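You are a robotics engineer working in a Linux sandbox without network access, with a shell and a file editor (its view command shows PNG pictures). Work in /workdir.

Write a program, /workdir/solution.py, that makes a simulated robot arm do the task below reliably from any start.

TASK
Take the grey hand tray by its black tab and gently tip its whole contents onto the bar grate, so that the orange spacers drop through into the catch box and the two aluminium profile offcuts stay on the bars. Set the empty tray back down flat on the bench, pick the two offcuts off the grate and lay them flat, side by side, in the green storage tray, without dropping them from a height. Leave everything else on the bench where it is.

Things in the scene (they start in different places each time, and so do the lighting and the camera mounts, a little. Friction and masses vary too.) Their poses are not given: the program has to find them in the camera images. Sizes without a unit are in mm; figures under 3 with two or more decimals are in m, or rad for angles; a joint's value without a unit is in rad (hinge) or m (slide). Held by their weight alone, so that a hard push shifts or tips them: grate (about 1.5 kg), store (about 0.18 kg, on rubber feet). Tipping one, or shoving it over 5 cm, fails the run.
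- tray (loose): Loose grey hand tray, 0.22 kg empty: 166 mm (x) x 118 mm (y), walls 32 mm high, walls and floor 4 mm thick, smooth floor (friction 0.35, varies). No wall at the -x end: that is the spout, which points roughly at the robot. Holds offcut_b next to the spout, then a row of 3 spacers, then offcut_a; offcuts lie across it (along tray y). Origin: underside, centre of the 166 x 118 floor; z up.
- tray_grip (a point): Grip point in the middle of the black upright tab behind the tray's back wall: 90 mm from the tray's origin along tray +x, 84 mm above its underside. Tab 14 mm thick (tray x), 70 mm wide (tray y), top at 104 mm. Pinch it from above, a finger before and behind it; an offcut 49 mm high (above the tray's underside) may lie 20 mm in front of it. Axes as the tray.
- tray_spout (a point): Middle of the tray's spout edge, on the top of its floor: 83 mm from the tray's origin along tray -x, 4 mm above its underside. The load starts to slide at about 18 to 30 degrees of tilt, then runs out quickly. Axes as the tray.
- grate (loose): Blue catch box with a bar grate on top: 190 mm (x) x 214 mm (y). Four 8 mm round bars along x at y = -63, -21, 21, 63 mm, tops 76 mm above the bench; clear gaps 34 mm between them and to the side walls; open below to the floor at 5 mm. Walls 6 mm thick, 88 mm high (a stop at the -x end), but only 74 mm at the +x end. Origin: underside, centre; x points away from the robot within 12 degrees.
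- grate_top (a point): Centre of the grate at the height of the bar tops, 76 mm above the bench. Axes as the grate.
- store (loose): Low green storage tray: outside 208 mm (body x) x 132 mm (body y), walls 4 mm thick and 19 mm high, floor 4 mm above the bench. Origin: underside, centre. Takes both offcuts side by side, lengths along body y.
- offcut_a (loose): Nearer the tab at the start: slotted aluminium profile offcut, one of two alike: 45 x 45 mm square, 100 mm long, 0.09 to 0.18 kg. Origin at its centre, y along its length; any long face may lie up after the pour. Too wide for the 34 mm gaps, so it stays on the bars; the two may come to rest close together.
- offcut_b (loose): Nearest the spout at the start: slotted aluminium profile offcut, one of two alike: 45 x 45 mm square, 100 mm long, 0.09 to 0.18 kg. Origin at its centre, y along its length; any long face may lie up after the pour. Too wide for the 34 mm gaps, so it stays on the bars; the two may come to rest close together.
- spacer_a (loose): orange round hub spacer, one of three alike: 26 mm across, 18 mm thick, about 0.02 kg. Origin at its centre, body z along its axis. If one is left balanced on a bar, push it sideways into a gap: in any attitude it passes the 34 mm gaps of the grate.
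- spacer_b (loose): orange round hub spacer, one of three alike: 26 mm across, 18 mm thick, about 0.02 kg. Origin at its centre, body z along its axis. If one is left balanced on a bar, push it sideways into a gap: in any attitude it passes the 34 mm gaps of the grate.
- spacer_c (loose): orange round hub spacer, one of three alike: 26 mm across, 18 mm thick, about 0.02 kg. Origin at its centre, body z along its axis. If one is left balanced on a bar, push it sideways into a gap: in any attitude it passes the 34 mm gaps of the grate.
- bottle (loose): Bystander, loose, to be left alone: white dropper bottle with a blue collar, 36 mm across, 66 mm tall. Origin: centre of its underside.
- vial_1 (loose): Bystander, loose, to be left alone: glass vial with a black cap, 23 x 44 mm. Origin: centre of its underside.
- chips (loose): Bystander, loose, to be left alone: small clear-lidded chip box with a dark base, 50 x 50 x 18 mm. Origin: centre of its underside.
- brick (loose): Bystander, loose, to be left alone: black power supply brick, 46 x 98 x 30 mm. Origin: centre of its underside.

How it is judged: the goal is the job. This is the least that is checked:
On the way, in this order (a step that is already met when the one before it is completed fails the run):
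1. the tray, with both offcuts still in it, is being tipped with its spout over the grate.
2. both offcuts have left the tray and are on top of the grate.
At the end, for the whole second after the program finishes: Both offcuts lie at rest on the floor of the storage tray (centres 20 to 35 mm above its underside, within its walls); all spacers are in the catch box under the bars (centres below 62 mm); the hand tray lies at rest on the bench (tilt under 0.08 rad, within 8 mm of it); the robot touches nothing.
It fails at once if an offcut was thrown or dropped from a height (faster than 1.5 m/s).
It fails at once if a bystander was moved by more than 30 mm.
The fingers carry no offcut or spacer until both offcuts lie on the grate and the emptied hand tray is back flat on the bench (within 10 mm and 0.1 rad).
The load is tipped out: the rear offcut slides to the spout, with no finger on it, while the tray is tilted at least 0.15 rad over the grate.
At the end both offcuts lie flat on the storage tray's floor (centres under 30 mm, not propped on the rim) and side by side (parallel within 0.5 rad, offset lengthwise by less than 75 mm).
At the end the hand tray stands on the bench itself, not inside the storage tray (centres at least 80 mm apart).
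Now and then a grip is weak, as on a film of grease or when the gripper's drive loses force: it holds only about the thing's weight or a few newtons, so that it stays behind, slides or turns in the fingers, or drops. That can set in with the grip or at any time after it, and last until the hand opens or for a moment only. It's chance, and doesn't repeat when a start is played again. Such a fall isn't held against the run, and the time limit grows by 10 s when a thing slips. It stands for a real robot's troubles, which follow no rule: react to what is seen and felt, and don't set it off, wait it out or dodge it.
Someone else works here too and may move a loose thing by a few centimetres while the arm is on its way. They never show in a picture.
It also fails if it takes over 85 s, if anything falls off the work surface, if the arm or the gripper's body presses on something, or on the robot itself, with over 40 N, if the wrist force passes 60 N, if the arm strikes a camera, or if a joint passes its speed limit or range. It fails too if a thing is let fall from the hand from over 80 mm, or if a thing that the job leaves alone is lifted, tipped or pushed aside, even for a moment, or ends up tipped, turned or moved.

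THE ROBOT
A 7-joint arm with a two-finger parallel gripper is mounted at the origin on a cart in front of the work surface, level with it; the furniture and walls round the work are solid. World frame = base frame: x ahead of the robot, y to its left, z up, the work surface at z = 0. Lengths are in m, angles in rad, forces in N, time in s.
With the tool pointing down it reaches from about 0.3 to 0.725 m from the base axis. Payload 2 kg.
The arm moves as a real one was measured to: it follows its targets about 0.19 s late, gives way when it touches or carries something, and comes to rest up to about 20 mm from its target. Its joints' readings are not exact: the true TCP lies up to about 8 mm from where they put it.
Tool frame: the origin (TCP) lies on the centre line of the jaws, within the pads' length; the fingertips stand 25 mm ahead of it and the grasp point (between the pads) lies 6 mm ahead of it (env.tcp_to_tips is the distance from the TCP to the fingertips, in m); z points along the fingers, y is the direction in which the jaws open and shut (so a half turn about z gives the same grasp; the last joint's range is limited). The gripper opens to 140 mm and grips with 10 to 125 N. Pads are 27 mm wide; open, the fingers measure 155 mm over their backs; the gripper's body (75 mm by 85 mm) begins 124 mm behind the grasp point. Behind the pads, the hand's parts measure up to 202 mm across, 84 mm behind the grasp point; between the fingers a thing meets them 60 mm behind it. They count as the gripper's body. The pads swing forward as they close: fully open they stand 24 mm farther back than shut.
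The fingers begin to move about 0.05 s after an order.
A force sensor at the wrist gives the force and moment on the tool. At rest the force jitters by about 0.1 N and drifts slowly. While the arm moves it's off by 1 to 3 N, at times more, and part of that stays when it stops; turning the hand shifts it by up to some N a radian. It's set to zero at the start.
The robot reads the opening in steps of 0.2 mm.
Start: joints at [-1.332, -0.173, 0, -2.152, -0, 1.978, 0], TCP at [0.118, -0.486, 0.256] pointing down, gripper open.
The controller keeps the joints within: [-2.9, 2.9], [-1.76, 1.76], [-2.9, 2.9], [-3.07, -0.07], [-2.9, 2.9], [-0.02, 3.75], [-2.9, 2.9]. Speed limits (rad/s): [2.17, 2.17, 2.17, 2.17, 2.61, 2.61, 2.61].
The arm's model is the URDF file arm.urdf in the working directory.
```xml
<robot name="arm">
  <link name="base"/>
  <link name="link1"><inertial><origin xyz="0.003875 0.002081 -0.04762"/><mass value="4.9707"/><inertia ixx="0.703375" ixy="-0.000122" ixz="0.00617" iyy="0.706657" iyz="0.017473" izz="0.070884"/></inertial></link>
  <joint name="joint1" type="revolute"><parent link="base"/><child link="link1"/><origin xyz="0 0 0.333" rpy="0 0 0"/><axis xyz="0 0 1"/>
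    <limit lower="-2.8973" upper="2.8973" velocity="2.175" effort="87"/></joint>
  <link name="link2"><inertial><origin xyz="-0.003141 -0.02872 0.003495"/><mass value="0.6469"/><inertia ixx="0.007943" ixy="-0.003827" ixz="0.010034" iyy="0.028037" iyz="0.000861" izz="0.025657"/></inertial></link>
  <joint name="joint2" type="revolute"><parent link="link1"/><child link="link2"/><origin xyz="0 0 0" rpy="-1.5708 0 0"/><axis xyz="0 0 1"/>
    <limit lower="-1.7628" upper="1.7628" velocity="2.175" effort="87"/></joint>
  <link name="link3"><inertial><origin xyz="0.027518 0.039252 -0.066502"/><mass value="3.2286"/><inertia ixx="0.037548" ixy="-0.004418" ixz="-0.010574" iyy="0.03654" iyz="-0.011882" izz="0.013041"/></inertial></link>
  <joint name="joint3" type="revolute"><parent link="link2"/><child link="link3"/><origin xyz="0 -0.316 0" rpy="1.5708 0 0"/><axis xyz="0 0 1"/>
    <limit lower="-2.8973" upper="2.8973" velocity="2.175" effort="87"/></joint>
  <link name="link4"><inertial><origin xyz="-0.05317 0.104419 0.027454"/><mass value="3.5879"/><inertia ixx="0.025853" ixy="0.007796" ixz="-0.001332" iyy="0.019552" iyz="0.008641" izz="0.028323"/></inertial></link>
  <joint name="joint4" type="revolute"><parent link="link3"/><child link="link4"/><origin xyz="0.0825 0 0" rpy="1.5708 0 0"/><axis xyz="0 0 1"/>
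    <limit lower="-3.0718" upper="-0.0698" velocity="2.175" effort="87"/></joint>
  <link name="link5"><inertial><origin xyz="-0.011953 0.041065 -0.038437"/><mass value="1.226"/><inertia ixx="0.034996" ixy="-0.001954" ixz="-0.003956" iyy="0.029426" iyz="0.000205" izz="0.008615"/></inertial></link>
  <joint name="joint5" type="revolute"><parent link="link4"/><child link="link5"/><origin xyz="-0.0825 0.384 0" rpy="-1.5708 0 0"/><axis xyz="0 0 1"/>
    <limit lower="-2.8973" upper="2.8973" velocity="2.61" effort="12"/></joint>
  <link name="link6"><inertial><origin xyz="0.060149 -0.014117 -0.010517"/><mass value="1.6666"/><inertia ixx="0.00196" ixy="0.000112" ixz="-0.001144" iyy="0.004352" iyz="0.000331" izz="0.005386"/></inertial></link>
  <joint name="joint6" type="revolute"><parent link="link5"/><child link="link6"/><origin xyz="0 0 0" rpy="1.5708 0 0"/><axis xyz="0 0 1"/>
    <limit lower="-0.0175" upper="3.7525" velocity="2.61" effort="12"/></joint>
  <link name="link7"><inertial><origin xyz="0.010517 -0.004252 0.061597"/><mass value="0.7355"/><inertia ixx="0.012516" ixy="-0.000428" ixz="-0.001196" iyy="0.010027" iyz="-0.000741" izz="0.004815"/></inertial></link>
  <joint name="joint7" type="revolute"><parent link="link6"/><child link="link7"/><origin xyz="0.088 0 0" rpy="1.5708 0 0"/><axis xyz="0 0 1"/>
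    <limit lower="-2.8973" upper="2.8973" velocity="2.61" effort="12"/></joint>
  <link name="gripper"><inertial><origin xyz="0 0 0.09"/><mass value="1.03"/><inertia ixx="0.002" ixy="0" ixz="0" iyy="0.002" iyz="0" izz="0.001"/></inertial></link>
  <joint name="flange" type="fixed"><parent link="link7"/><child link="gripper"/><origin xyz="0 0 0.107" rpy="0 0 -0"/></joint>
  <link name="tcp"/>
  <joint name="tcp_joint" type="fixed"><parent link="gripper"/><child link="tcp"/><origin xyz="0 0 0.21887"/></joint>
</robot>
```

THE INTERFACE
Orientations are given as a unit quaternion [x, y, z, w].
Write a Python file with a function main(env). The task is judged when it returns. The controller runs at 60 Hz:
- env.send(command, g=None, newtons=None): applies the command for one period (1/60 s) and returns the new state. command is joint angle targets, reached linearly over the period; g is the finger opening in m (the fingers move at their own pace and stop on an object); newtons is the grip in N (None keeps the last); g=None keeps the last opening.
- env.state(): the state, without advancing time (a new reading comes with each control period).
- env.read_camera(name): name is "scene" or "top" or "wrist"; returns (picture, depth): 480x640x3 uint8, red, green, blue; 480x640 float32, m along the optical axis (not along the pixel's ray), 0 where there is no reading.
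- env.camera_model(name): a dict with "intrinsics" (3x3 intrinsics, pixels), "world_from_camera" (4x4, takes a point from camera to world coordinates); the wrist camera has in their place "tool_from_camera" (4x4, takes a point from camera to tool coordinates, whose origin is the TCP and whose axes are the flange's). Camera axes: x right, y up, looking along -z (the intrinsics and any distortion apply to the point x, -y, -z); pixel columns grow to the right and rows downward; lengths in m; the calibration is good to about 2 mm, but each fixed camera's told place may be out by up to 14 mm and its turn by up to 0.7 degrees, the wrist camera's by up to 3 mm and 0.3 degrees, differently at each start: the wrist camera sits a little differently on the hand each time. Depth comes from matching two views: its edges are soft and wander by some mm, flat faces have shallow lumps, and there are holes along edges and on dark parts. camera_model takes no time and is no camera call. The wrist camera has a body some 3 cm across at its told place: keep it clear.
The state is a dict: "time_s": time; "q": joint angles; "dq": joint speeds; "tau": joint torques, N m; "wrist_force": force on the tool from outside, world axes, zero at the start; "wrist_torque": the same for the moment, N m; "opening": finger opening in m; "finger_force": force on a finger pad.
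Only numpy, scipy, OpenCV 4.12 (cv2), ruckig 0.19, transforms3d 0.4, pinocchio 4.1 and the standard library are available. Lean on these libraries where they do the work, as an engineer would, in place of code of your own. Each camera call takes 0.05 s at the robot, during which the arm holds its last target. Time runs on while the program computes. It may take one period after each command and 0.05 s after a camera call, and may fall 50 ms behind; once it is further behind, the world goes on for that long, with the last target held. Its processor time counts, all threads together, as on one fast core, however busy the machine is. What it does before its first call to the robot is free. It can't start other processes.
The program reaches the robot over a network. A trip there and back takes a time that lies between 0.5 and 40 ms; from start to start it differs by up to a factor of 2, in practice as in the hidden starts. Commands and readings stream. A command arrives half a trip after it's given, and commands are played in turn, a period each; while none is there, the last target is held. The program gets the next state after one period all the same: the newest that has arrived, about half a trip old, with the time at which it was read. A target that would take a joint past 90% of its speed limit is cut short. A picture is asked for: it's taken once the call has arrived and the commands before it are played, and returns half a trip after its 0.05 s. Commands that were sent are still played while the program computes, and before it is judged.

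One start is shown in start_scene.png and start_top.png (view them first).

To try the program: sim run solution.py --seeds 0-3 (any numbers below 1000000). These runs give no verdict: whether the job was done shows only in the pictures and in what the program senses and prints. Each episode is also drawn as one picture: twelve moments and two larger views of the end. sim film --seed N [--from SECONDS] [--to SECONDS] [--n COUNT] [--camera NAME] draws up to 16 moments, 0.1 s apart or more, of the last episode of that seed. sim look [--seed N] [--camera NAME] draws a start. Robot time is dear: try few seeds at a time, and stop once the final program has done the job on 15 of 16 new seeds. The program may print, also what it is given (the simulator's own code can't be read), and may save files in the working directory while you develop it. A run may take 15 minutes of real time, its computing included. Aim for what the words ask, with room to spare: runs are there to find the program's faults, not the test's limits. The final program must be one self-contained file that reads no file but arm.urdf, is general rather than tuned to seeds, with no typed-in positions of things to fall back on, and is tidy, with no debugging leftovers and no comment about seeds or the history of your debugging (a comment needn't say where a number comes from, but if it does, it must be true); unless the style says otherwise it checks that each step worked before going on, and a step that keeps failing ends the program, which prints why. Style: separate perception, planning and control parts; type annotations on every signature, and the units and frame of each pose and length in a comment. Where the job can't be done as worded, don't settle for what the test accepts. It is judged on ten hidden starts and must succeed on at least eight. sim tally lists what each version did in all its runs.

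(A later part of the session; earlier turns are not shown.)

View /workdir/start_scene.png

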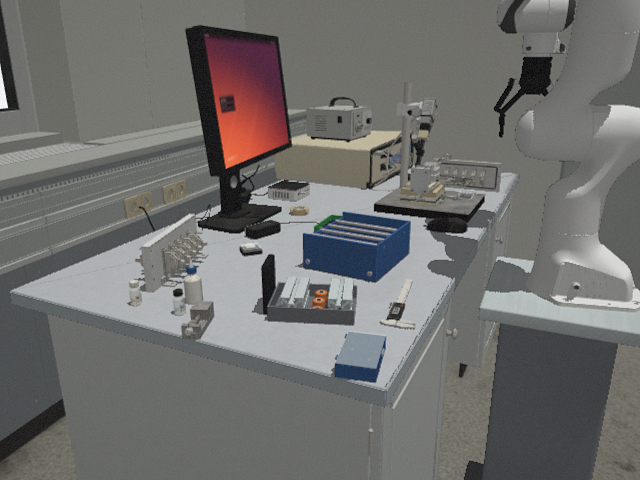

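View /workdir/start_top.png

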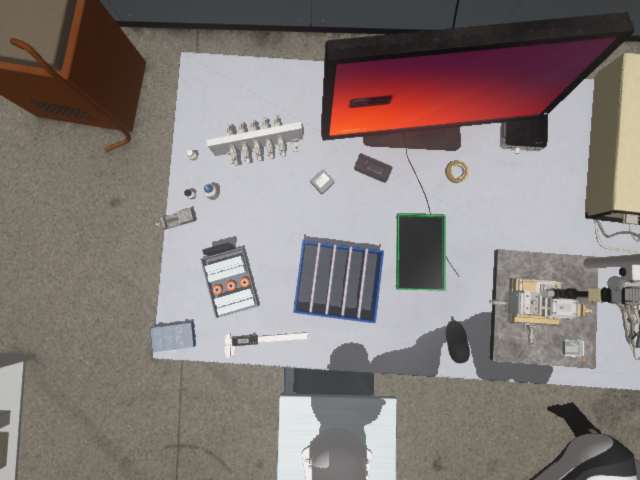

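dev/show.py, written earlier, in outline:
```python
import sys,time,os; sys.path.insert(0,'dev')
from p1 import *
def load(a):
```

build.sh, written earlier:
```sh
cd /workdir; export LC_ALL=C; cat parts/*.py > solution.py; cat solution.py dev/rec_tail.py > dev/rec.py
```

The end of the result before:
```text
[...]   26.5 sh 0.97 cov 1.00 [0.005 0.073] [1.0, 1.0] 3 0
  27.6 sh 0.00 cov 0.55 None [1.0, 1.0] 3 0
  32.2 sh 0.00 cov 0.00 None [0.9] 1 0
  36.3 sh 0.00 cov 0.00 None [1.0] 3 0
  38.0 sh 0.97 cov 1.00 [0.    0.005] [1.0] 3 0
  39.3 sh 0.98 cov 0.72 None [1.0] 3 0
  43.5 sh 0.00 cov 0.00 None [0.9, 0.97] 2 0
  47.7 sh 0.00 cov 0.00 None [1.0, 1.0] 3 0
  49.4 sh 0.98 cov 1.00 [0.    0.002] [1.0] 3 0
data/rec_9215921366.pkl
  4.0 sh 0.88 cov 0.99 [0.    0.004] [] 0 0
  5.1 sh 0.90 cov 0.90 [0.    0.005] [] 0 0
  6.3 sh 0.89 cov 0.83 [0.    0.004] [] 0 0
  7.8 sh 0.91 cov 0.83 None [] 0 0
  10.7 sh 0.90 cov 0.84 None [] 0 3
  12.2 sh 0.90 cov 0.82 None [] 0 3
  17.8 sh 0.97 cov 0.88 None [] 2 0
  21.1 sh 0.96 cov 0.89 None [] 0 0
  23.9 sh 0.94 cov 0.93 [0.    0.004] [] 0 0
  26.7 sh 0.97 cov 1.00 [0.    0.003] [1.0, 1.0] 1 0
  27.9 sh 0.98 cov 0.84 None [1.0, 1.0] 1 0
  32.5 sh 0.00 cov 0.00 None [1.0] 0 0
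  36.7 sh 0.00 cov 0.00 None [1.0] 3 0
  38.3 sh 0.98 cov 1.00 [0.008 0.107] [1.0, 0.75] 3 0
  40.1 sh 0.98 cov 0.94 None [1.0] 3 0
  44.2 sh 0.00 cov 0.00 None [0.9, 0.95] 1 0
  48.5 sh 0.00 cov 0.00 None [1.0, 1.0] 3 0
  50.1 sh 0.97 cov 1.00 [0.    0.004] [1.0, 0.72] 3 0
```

```bash
cd /workdir; sh dev/build.sh; time sim run dev/rec.py --seeds 1,19,14,5
```

```text
seed 1: ran (49.99 s, 0.46 s of it while the program computed)
  peaks (forces smoothed over 0.04 s; joint_speed as a share of its limit): {'wrist_N': 10.48, 'joint_speed': 0.56}
  printed:
      7.4 s  holding the tray
     17.4 s  the tray is empty
     23.1 s  the empty tray is back on the bench
     46.9 s  both offcuts lie in the store
     48.5 s  done
    /workdir/data/rec_9216584079.pkl
seed 19: ran (51.41 s, 0.69 s of it while the program computed)
  peaks (forces smoothed over 0.04 s; joint_speed as a share of its limit): {'wrist_N': 9.39, 'joint_speed': 0.6}
  printed:
      8.0 s  holding the tray
     18.1 s  the tray is empty
     23.9 s  the empty tray is back on the bench
     48.2 s  both offcuts lie in the store
     49.9 s  done
    /workdir/data/rec_9216585496.pkl
seed 14: ran (50.65 s, 0.73 s of it while the program computed)
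  peaks (forces smoothed over 0.04 s; joint_speed as a share of its limit): {'wrist_N': 9.79, 'joint_speed': 0.53}
  printed:
      7.5 s  holding the tray
     17.7 s  the tray is empty
     23.6 s  the empty tray is back on the bench
     47.5 s  both offcuts lie in the store
     49.1 s  done
    /workdir/data/rec_9216578847.pkl
seed 5: ran (50.75 s, 0.51 s of it while the program computed)
  peaks (forces smoothed over 0.04 s; joint_speed as a share of its limit): {'wrist_N': 8.92, 'joint_speed': 0.57}
  printed:
      7.6 s  holding the tray
     17.9 s  the tray is empty
     24.0 s  the empty tray is back on the bench
     47.7 s  both offcuts lie in the store
     49.3 s  done
    /workdir/data/rec_9216583914.pkl
seed 1 drawn, picture: /workdir/pics/film_14_1.png
seed 5 drawn, picture: /workdir/pics/film_14_5.png
seed 14 drawn, picture: /workdir/pics/film_14_14.png
seed 19 drawn, picture: /workdir/pics/film_14_19.png
4 run

real	1m52.738s
user	0m0.039s
sys	0m0.011s
```

```bash
cd /workdir; cat > dev/mkfault.py <<'E'
import sys
name,spec=sys.argv[1],sys.argv[2]
# spec: list of (stage, condition, mode)
open(f'dev/f_{name}.py','w').write(open('dev/rec.py').read()+f'''
SPEC={spec}
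_S=dict(i=0,on=None,t0=None)
def fault(H,g,n):
    arm=H.get('arm')
    if arm is None or 'scene' not in H: return g,n
    t=arm.state['time_s']
    if arm.gripped is None: _S['t0']=None; 
    elif _S['t0'] is None: _S['t0']=t
    if _S['on'] is not None:
        mode,ts=_S['on']
        if arm.gripped is None or (mode=='drop' and t-ts>.35) or (mode=='blip' and t-ts>.1): _S['on']=None
        elif mode=='weak': return g,10.0
        else: return arm.gripped+(.016 if mode=='drop' else .001),10.0
    elif arm.gripped is not None and _S['i']<len(SPEC):
        what,cond,mode=SPEC[_S['i']]
        if (what=='tray')==(arm.gripped<.02):
            sc=H['scene']; x,y,z=(inverse(sc.grate)@arm.tool)[:3,3]; dt=t-_S['t0']; tilt=tilt_of(arm.tool@DOWN); tipped=H['tray'].tipped
            if eval(cond): _S['on']=(mode,t); _S['i']+=1; print('   INJECT',mode,round(t,2))
    return g,n
''')
E
python dev/mkfault.py a "[('tray','dt>0.2','weak'),('tray','y<0.17','weak'),('off','y<-0.03','drop')]"
python dev/mkfault.py b "[('tray','z>0.125','drop'),('tray','y<0.01','drop'),('off','y<-0.17','drop')]"
python dev/mkfault.py c "[('tray','tilt>0.33','drop'),('off','dt>0.1','drop'),('off','y<-0.2 and z<0.1','drop')]"
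python dev/mkfault.py d "[('tray','tipped and y>0.2','drop'),('off','y<-0.12','drop')]"
i=30; for f in a b c d; do sim run dev/f_$f.py --seeds $i > data/out_$f.txt 2>&1; i=$((i+1)); done; cat data/out_?.txt
```

```text
seed 30: ran (69.86 s, 0.96 s of it while the program computed)
  peaks (forces smoothed over 0.04 s; joint_speed as a share of its limit): {'wrist_N': 9.3, 'joint_speed': 0.57}
  printed:
       INJECT weak 6.39
      6.5 s  emptying the tray: the grip on the tab is weak
     12.6 s  emptying the tray: the grip on the tab is weak
     19.6 s  holding the tray
       INJECT weak 21.07
     29.7 s  the tray is empty
     35.4 s  the empty tray is back on the bench
       INJECT drop 41.33
     42.0 s  storing an offcut: the offcut slipped from the fingers
     66.6 s  both offcuts lie in the store
     68.3 s  done
    /workdir/data/rec_9216716873.pkl
seed 30 drawn, picture: /workdir/pics/film_15_30.png
1 run
seed 31: ran (40.3 s, 0.06 s of it while the program computed)
  peaks (forces smoothed over 0.04 s; joint_speed as a share of its limit): {'wrist_N': 36.62, 'joint_speed': 0.53}; upsets: ['grate was moved 18 mm at 1.7 s']
  printed:
      7.3 s  holding the tray
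       INJECT drop 7.8
      8.0 s  emptying the tray: the grip on the tab is weak
     14.8 s  emptying the tray: the tray slipped by 10 mm and 0.00 rad
     22.1 s  holding the tray
     22.6 s  emptying the tray: the tab slipped from the fingers
     28.9 s  emptying the tray: the tray slipped by 8 mm and 0.01 rad
     36.5 s  emptying the tray: the tray slipped by 9 mm and 0.01 rad
    Stopped: emptying the tray failed 5 times
    /workdir/data/rec_9216797553.pkl
seed 31 drawn, picture: /workdir/pics/film_16_31.png
1 run
seed 32: ran (66.98 s, 0.4 s of it while the program computed)
  peaks (forces smoothed over 0.04 s; joint_speed as a share of its limit): {'wrist_N': 15.87, 'joint_speed': 0.64}
  printed:
      8.1 s  holding the tray
       INJECT drop 14.12
     14.8 s  emptying the tray: the tab slipped from the fingers
     21.7 s  holding the tray
     29.3 s  the tray is empty
     35.5 s  the empty tray is back on the bench
       INJECT drop 40.75
     41.0 s  storing an offcut: the grip on the offcut is weak
       INJECT drop 49.07
     50.0 s  storing an offcut: the offcut does not show in the hand above the store
     63.8 s  both offcuts lie in the store
     65.5 s  done
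    /workdir/data/rec_9216938275.pkl
seed 32 drawn, picture: /workdir/pics/film_17_32.png
1 run
seed 33: stopped at 69.48 s: the program stopped with an error, or used up its computing time (69.48 s, 1.23 s of it while the program computed)
  peaks (forces smoothed over 0.04 s; joint_speed as a share of its limit): {'wrist_N': 9.24, 'joint_speed': 0.59}; upsets: ['grate was moved 18 mm at 9.4 s']
  printed:
    Traceback (most recent call last):
      File "/workdir/dev/f_d.py", line 1342, in main
        pickle.dump(R,open(fn,'wb'))
        ~~~~~~~~~~~^^^^^^^^^^^^^^^^^
    OSError: [Errno 27] File too large
      7.7 s  holding the tray
     17.9 s  the tray is empty
       INJECT drop 19.4
     20.0 s  emptying the tray: the tab slipped from the fingers
     22.4 s  the empty tray is back on the bench
       INJECT drop 28.2
     28.8 s  storing an offcut: the offcut slipped from the fingers
     47.0 s  storing an offcut: no offcut with room for the fingers is in sight
     52.4 s  storing an offcut: no offcut with room for the fingers is in sight
     57.7 s  storing an offcut: no offcut with room for the fingers is in sight
     63.0 s  storing an offcut: no offcut with room for the fingers is in sight
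     68.3 s  storing an offcut: no offcut with room for the fingers is in sight
    Stopped: storing an offcut failed 5 times
    /workdir/data/rec_9217065006.pkl
seed 33 drawn, picture: /workdir/pics/film_18_33.png
1 run
```

```bash
cd /workdir; python dev/show.py 9216797553 "range(16)"; cp data/m2.png data/m3.png; python - <<'E'
import sys; sys.path.insert(0,'dev')
from show import *
o=[];k=Kinematics()
for f in ('9216716873',):
  R=load(f);L=R['log'];t=np.array([l[1]['time_s'] for l in L]);g=lambda k:np.array([l[1][k] for l in L])
  o+=[('z/open',t,np.c_[[k.forward(q)[2,3] for q in g('q')],g('opening')]),('F',t,g('wrist_force').clip(-10,15)),('ff',t,g('finger_force'))]
cv2.imwrite('data/m2.png',np.vstack([cv2.imread('data/m3.png'),plot(o,w=1800,h=140)]))
E
```

View /workdir/data/m.png

View /workdir/data/m2.png

View /workdir/pics/film_18_33.png

```text
0 3.7 tray [ 0.5008  0.2868 -0.0002 -0.0012 -0.0006  0.5196] 0.85 inhand [-0.0088 -0.0266 -0.1276  0.0016  0.004   0.2476] grate [ 0.5014  0.0194 -0.032 ]
1 4.8 tray [ 0.5012  0.2866 -0.0001  0.0005 -0.0011  0.5188] 0.88 inhand [ 0.0007 -0.0004 -0.0607  0.0044  0.002  -0.0032] grate 
2 5.9 tray [ 0.5009  0.2865 -0.0001 -0.0008 -0.0011  0.5214] 0.86 inhand [-0.0002  0.0015  0.0021  0.0004  0.0011 -0.0012] grate 
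3 7.3 tray [ 0.4991  0.2856  0.02   -0.0014 -0.0063  0.5132] 0.87 inhand [-0.0004  0.0042  0.0015  0.0027 -0.0007 -0.0056] grate 
4 10.9 tray [ 0.5007  0.2855  0.0446 -0.0024  0.001   0.6437] 0.0 inhand  grate [ 0.5018  0.0186 -0.0325]
5 12.2 tray [ 0.4959  0.2855 -0.0002 -0.0028  0.0005  0.5207] 0.89 inhand [ 0.0006 -0.0021 -0.0607  0.0014  0.0028  0.0007] grate 
6 13.2 tray [ 0.4988  0.2873 -0.      0.0015 -0.0018  0.5222] 0.9 inhand [ 0.0009 -0.0014  0.0017 -0.0001  0.0005  0.0049] grate 
7 14.8 tray [ 0.4897  0.2825  0.02   -0.0004 -0.0087  0.5154] 0.89 inhand [ 0.0006  0.0104  0.0007  0.0039  0.0008 -0.0012] grate 
8 18.3 tray [ 0.5007  0.2869 -0.0002 -0.0021  0.0001  0.5148] 0.87 inhand [ 0.0002 -0.0281 -0.1312  0.0014  0.0025  0.0002] grate [ 0.5025  0.0187 -0.0296]
9 19.6 tray [ 0.5021  0.2888 -0.0002 -0.0014 -0.0006  0.5146] 0.89 inhand [ 0.0003 -0.003  -0.0607  0.001   0.0031 -0.0014] grate 
10 20.7 tray [ 0.5036  0.2896 -0.0001 -0.0023 -0.0015  0.5104] 0.89 inhand [ 0.0011  0.0004  0.0017  0.0007  0.0048 -0.0074] grate 
11 22.1 tray [ 0.4965  0.286  -0.0001 -0.     -0.0005  0.5113] 0.89 inhand [ 0.0004  0.0086 -0.0193 -0.0036  0.0004 -0.005 ] grate 
12 25.0 tray [ 0.5025  0.2891  0.0657 -0.0042 -0.0155  0.5073] 0.0 inhand  grate [ 0.5016  0.0185 -0.0288]
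13 26.3 tray [ 0.4991  0.2871 -0.     -0.0019  0.0005  0.5154] 0.9 inhand [-0.0018 -0.005  -0.0607  0.0012 -0.0003  0.0065] grate 
14 27.4 tray [ 0.5003  0.2879 -0.0001 -0.002  -0.0007  0.5085] 0.88 inhand [ 0.     -0.0007  0.0015 -0.0018  0.0005 -0.0025] grate 
15 28.9 tray [ 0.4953  0.2857  0.02   -0.0005 -0.0088  0.5106] 0.88 inhand [-0.0005  0.0063  0.001   0.0036 -0.0021 -0.0002] grate
```

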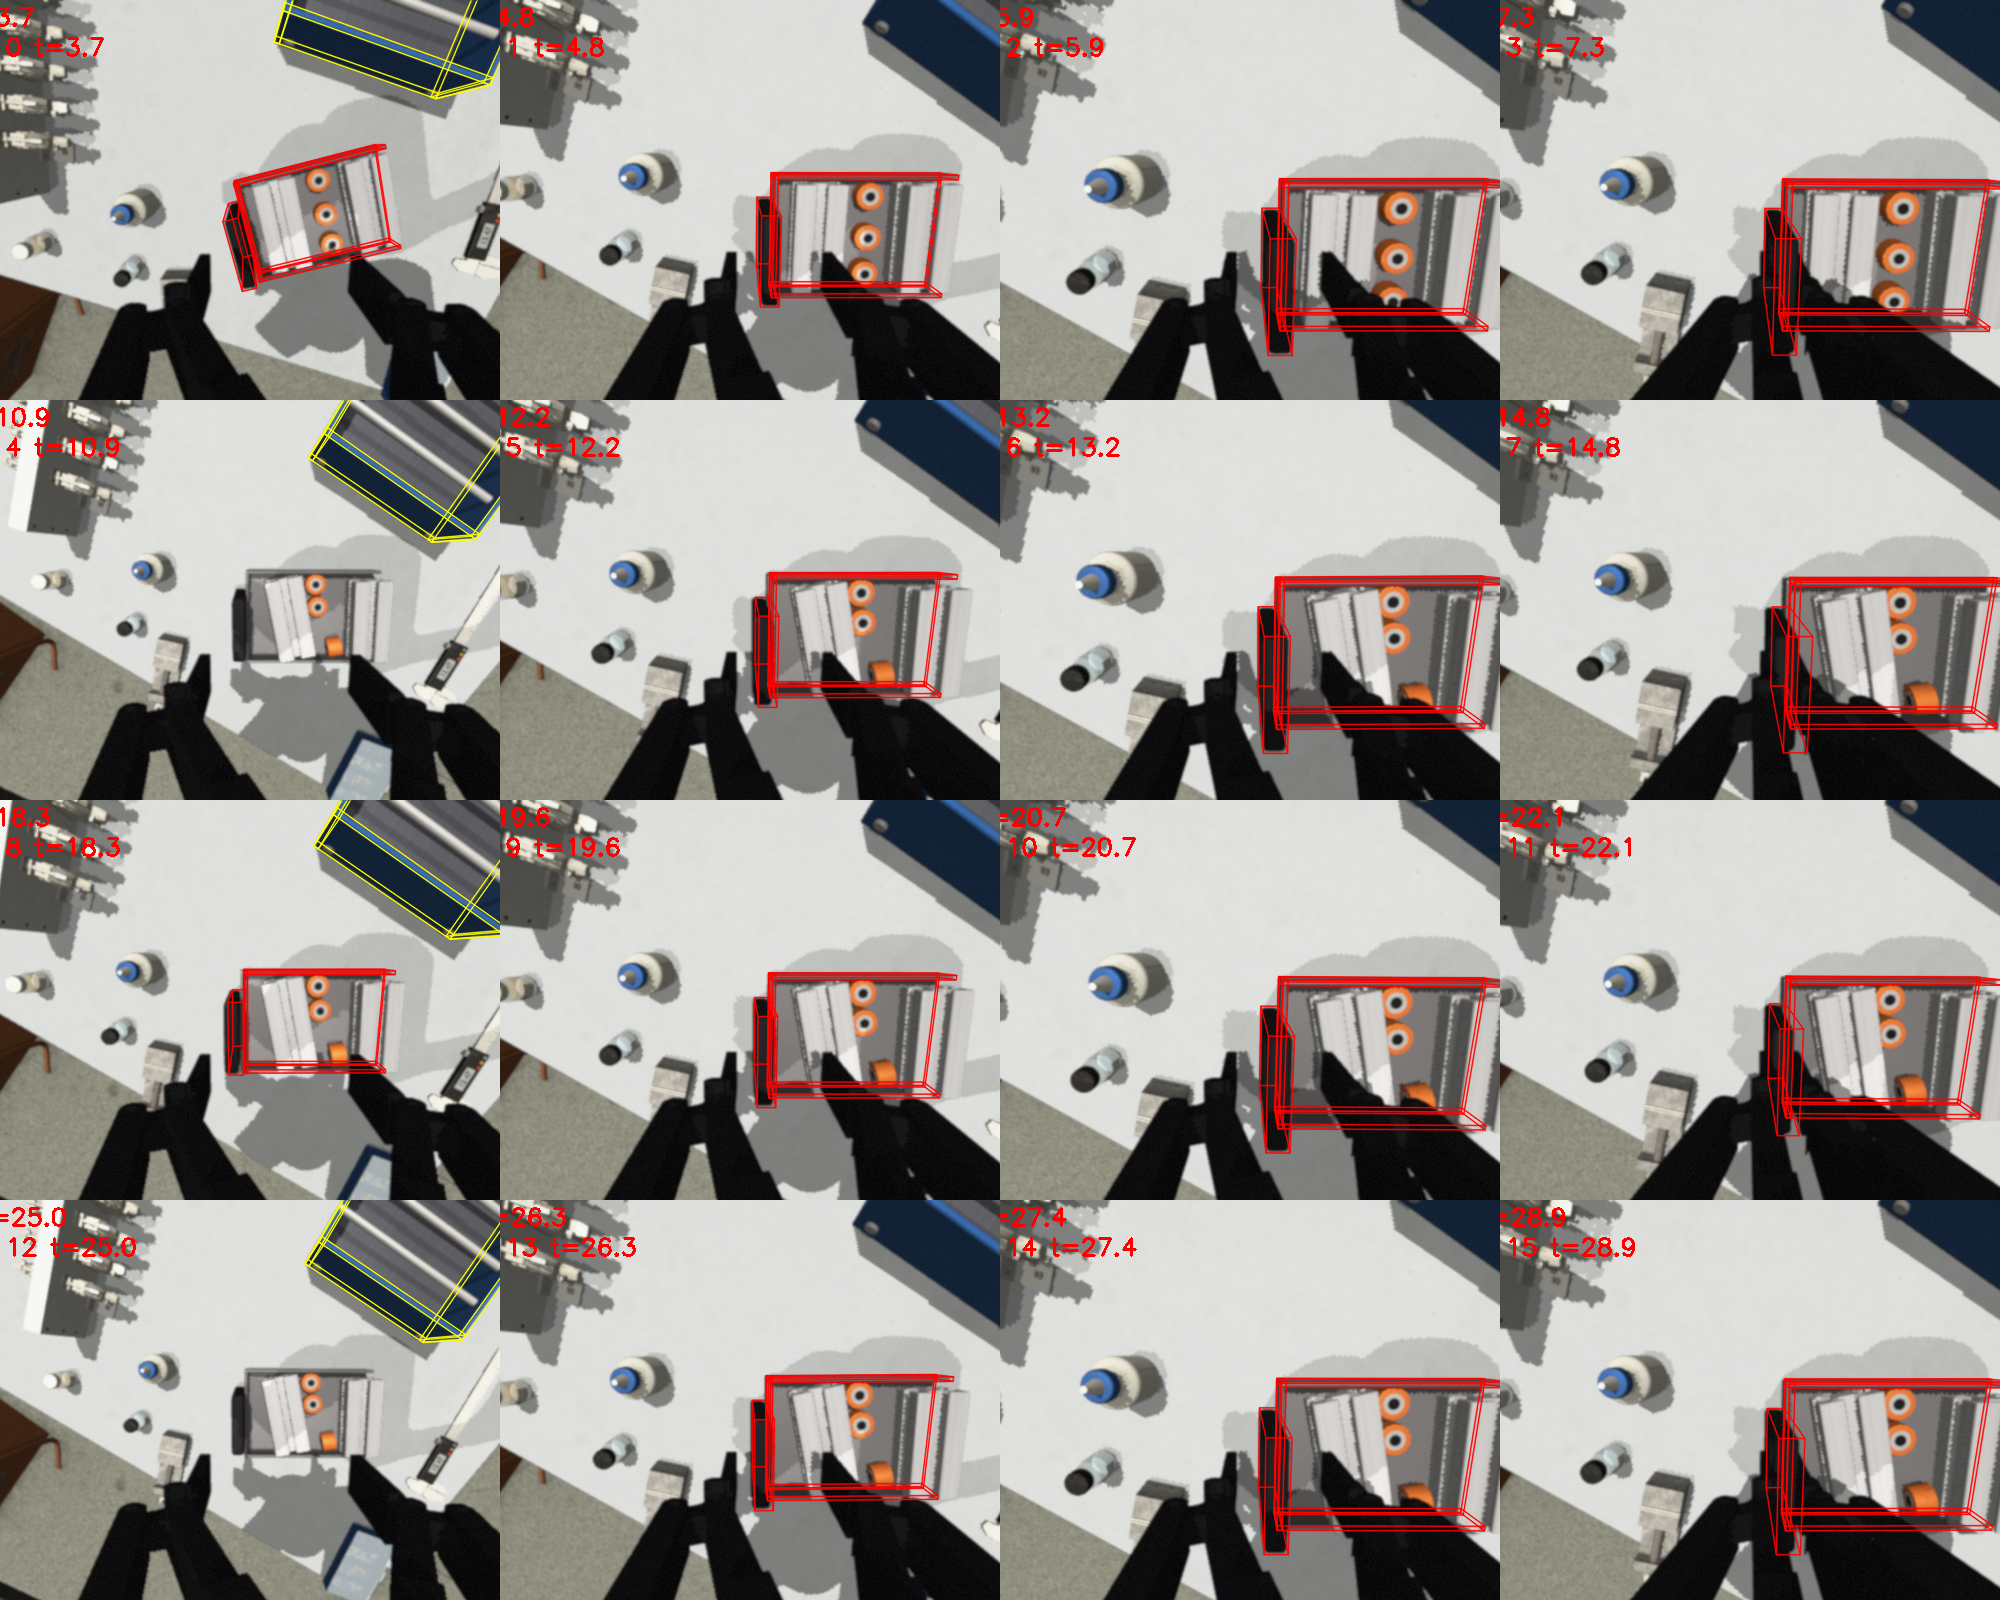

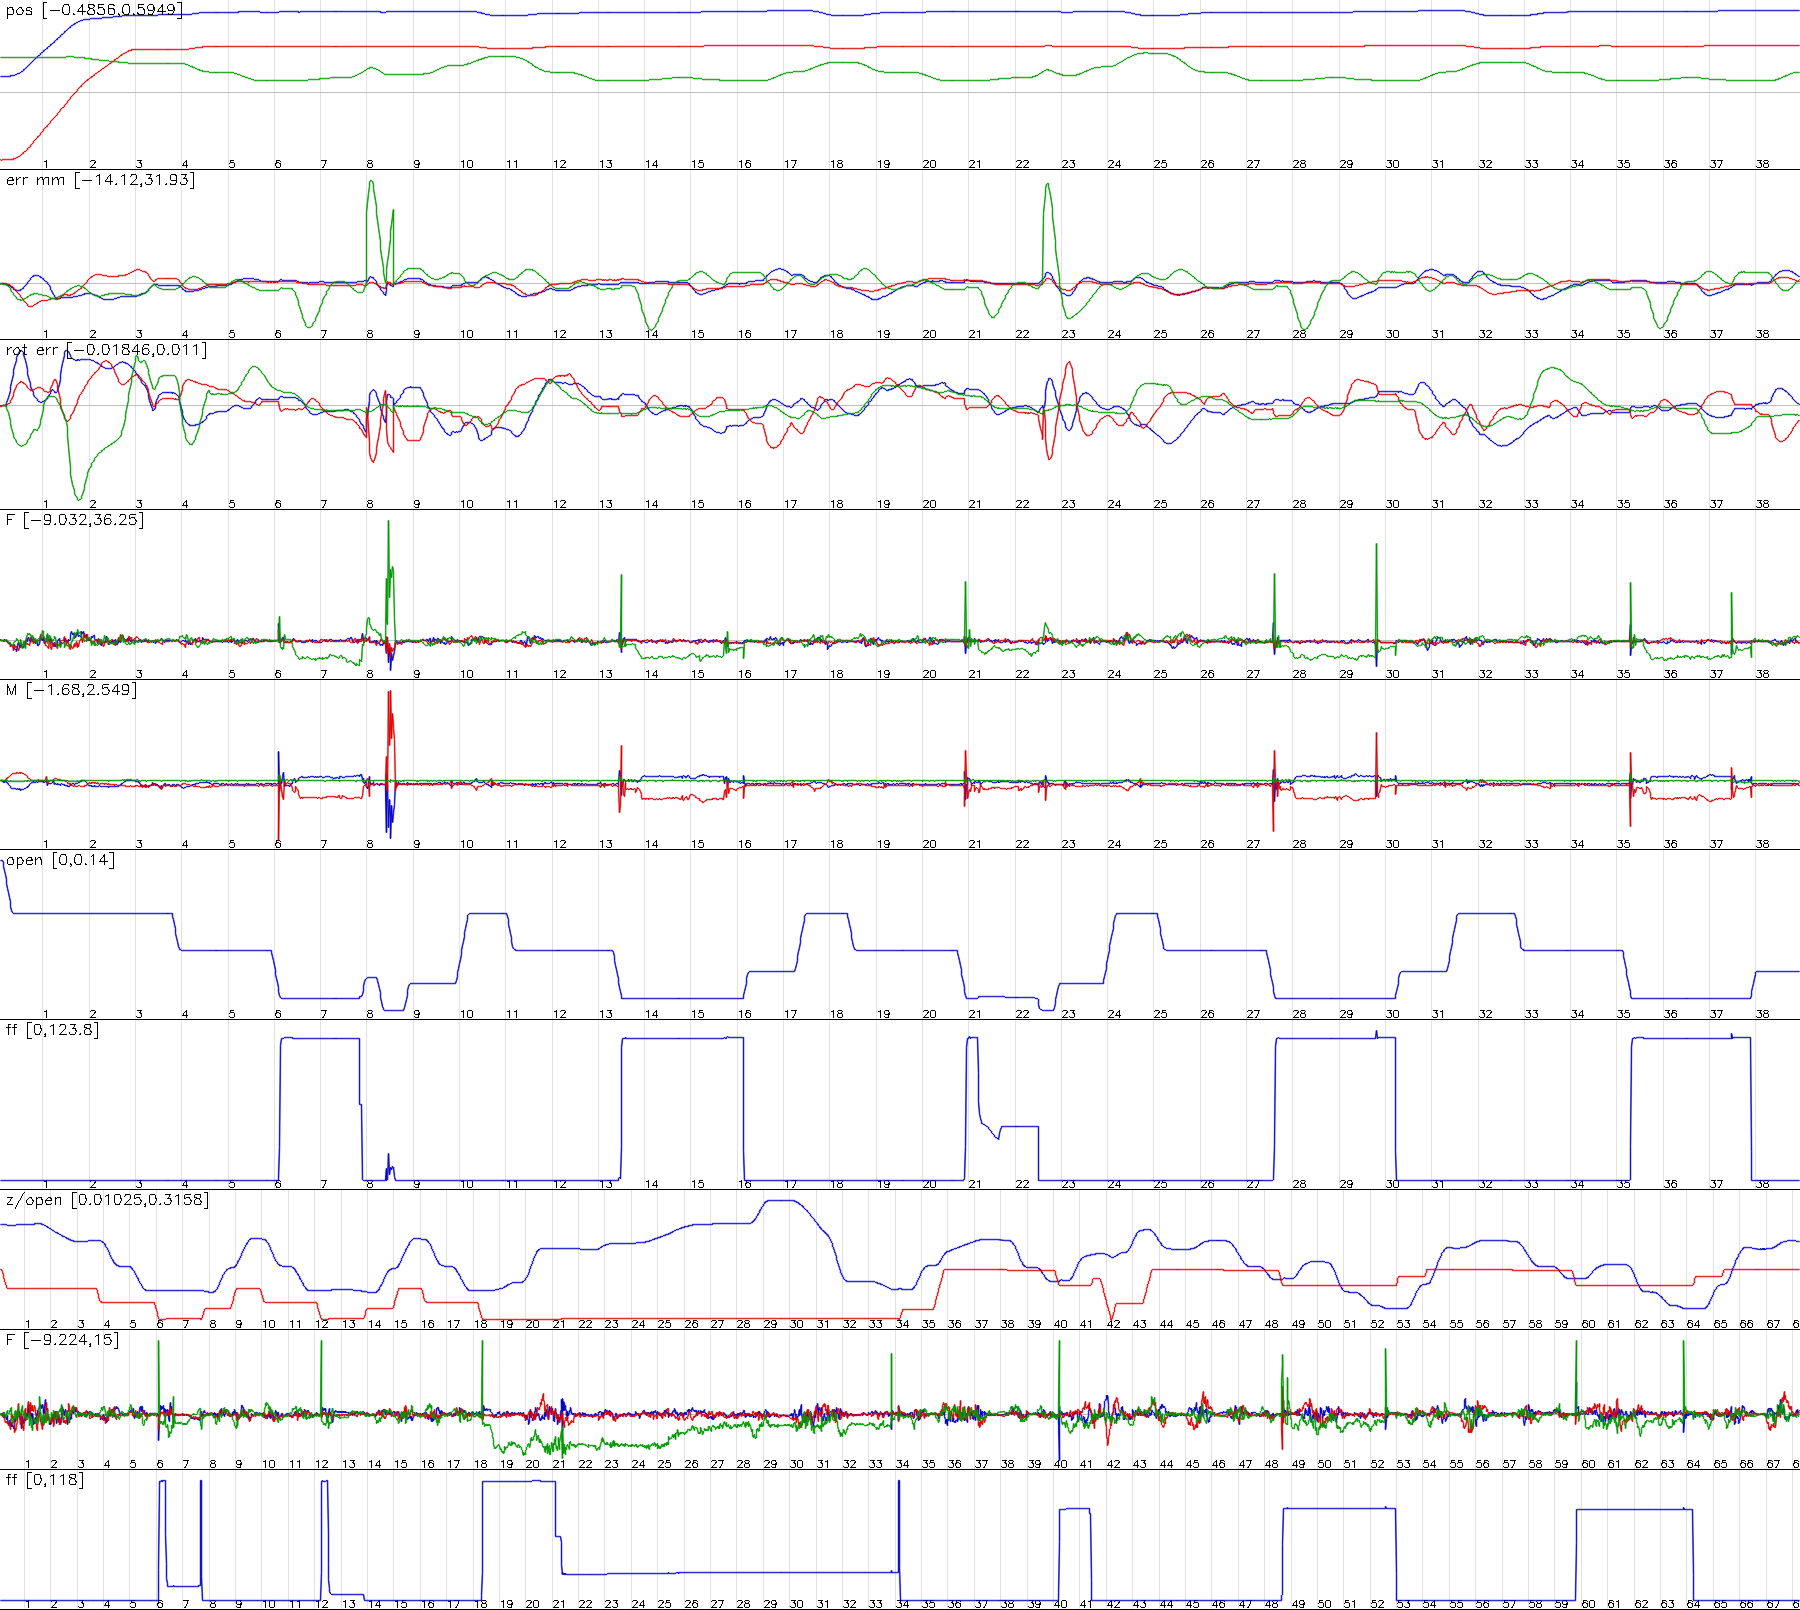

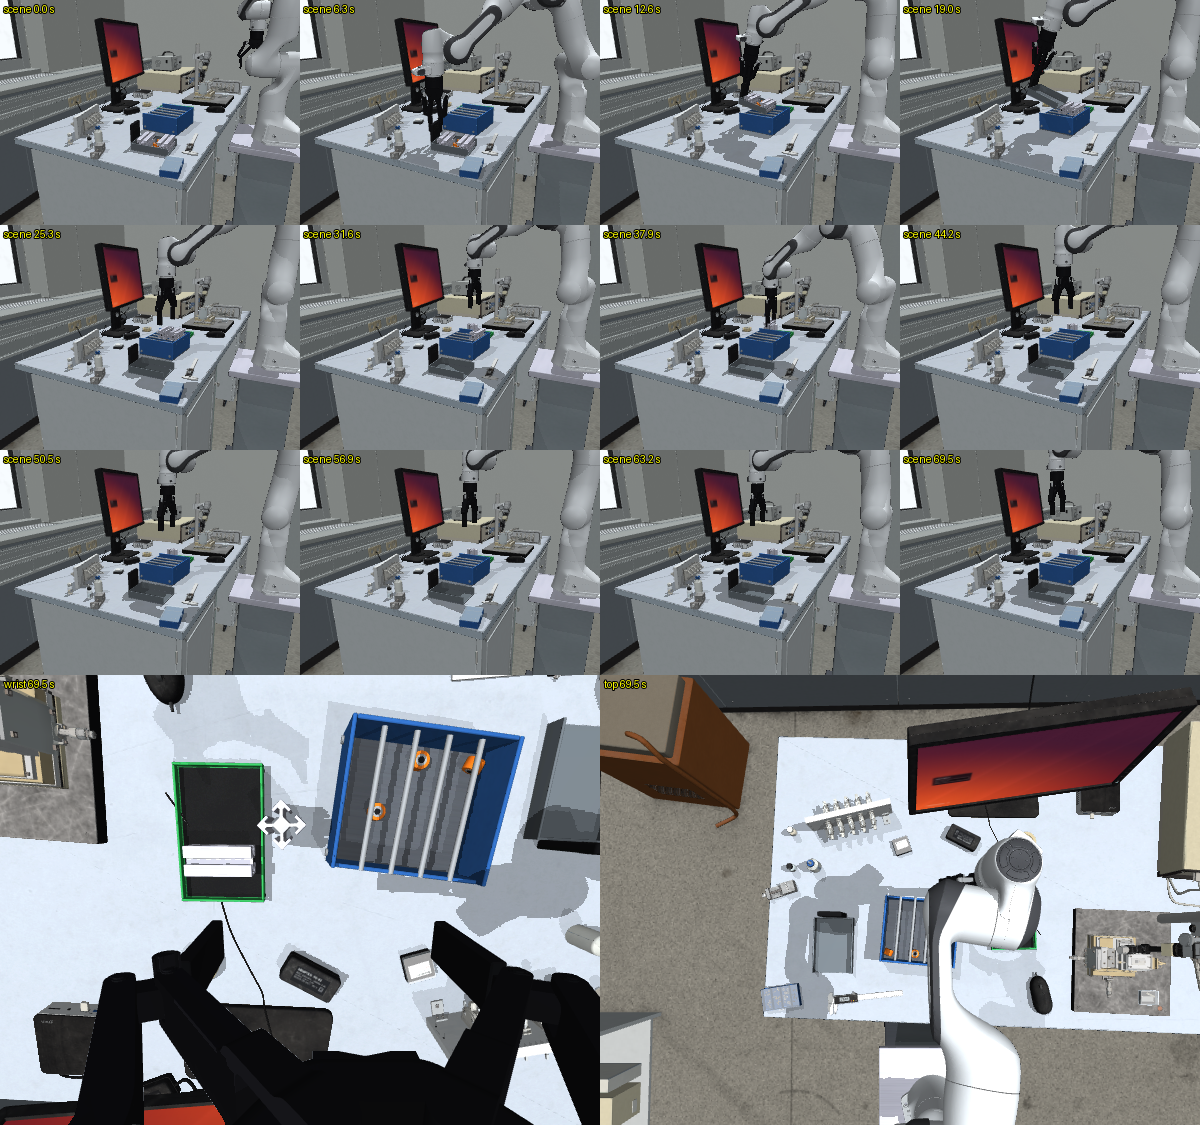

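```bash
cd /workdir; cat > dev/grips.py <<'E'
import sys; sys.path.insert(0,'dev')
from show import *
for f in sorted(glob.glob('data/rec_*'),key=os.path.getmtime)[int(sys.argv[1]):]:
  try: R=pickle.load(open(f,'rb'))
  except Exception: continue
  L=R['log']
  if not L: continue
  t=np.array([l[1]['time_s'] for l in L]);ff=np.array([l[1]['finger_force'] for l in L]);G=np.array([l[3] for l in L]);op=np.array([l[1]['opening'] for l in L])
  c=(G==0).astype(int); st=np.flatnonzero(np.diff(np.r_[0,c])==1); en=np.flatnonzero(np.diff(np.r_[c,0])==-1); o=[]
  for a,b in zip(st,en):
    if ff[a:b].max()<1: continue
    a+=np.argmax(ff[a:b]>1); top=np.median(ff[a+4:a+10]); low=np.flatnonzero(ff[a+6:b]<.93*top)+a+6
    o.append(('T' if op[a+5]<.02 else 'o')+(' ok' if len(low)==0 else ' @%.1f for %.1f/%.1f %d->%d'%(t[low[0]]-t[a],len(low)/60,t[b]-t[a],top,np.median(ff[low]))))
  print(f[9:19],' | '.join(o))
E
python dev/grips.py 0
```

```text
9215660079 
9215808377 T ok | o ok | o @0.5 for 3.8/4.4 56->47
9215850876 
9215913033 T ok | o ok | o ok
9215920086 T @10.1 for 0.2/16.1 107->18 | o @0.3 for 4.9/5.3 56->32 | o @2.5 for 2.2/4.8 56->13
9215921366 T ok | o ok | o @0.8 for 3.9/4.8 56->42
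9216578847 T ok | o ok | o ok
9216583914 T ok | o ok | o ok
9216584079 T ok | o @0.3 for 5.0/5.4 89->23 | o @0.2 for 0.2/4.6 88->20
9216585496 T ok | o ok | o ok
9216716873 T @0.3 for 1.3/1.5 117->13 | T @0.3 for 1.3/1.6 116->5 | T @2.8 for 12.7/15.8 116->27 | o ok | o ok | o ok
9216797553 T ok | T @0.1 for 0.1/0.3 10->0 | T ok | T @0.3 for 1.5/1.9 117->44 | T ok | T ok
9216938275 T ok | T ok | o ok | o ok | o ok | o ok
```

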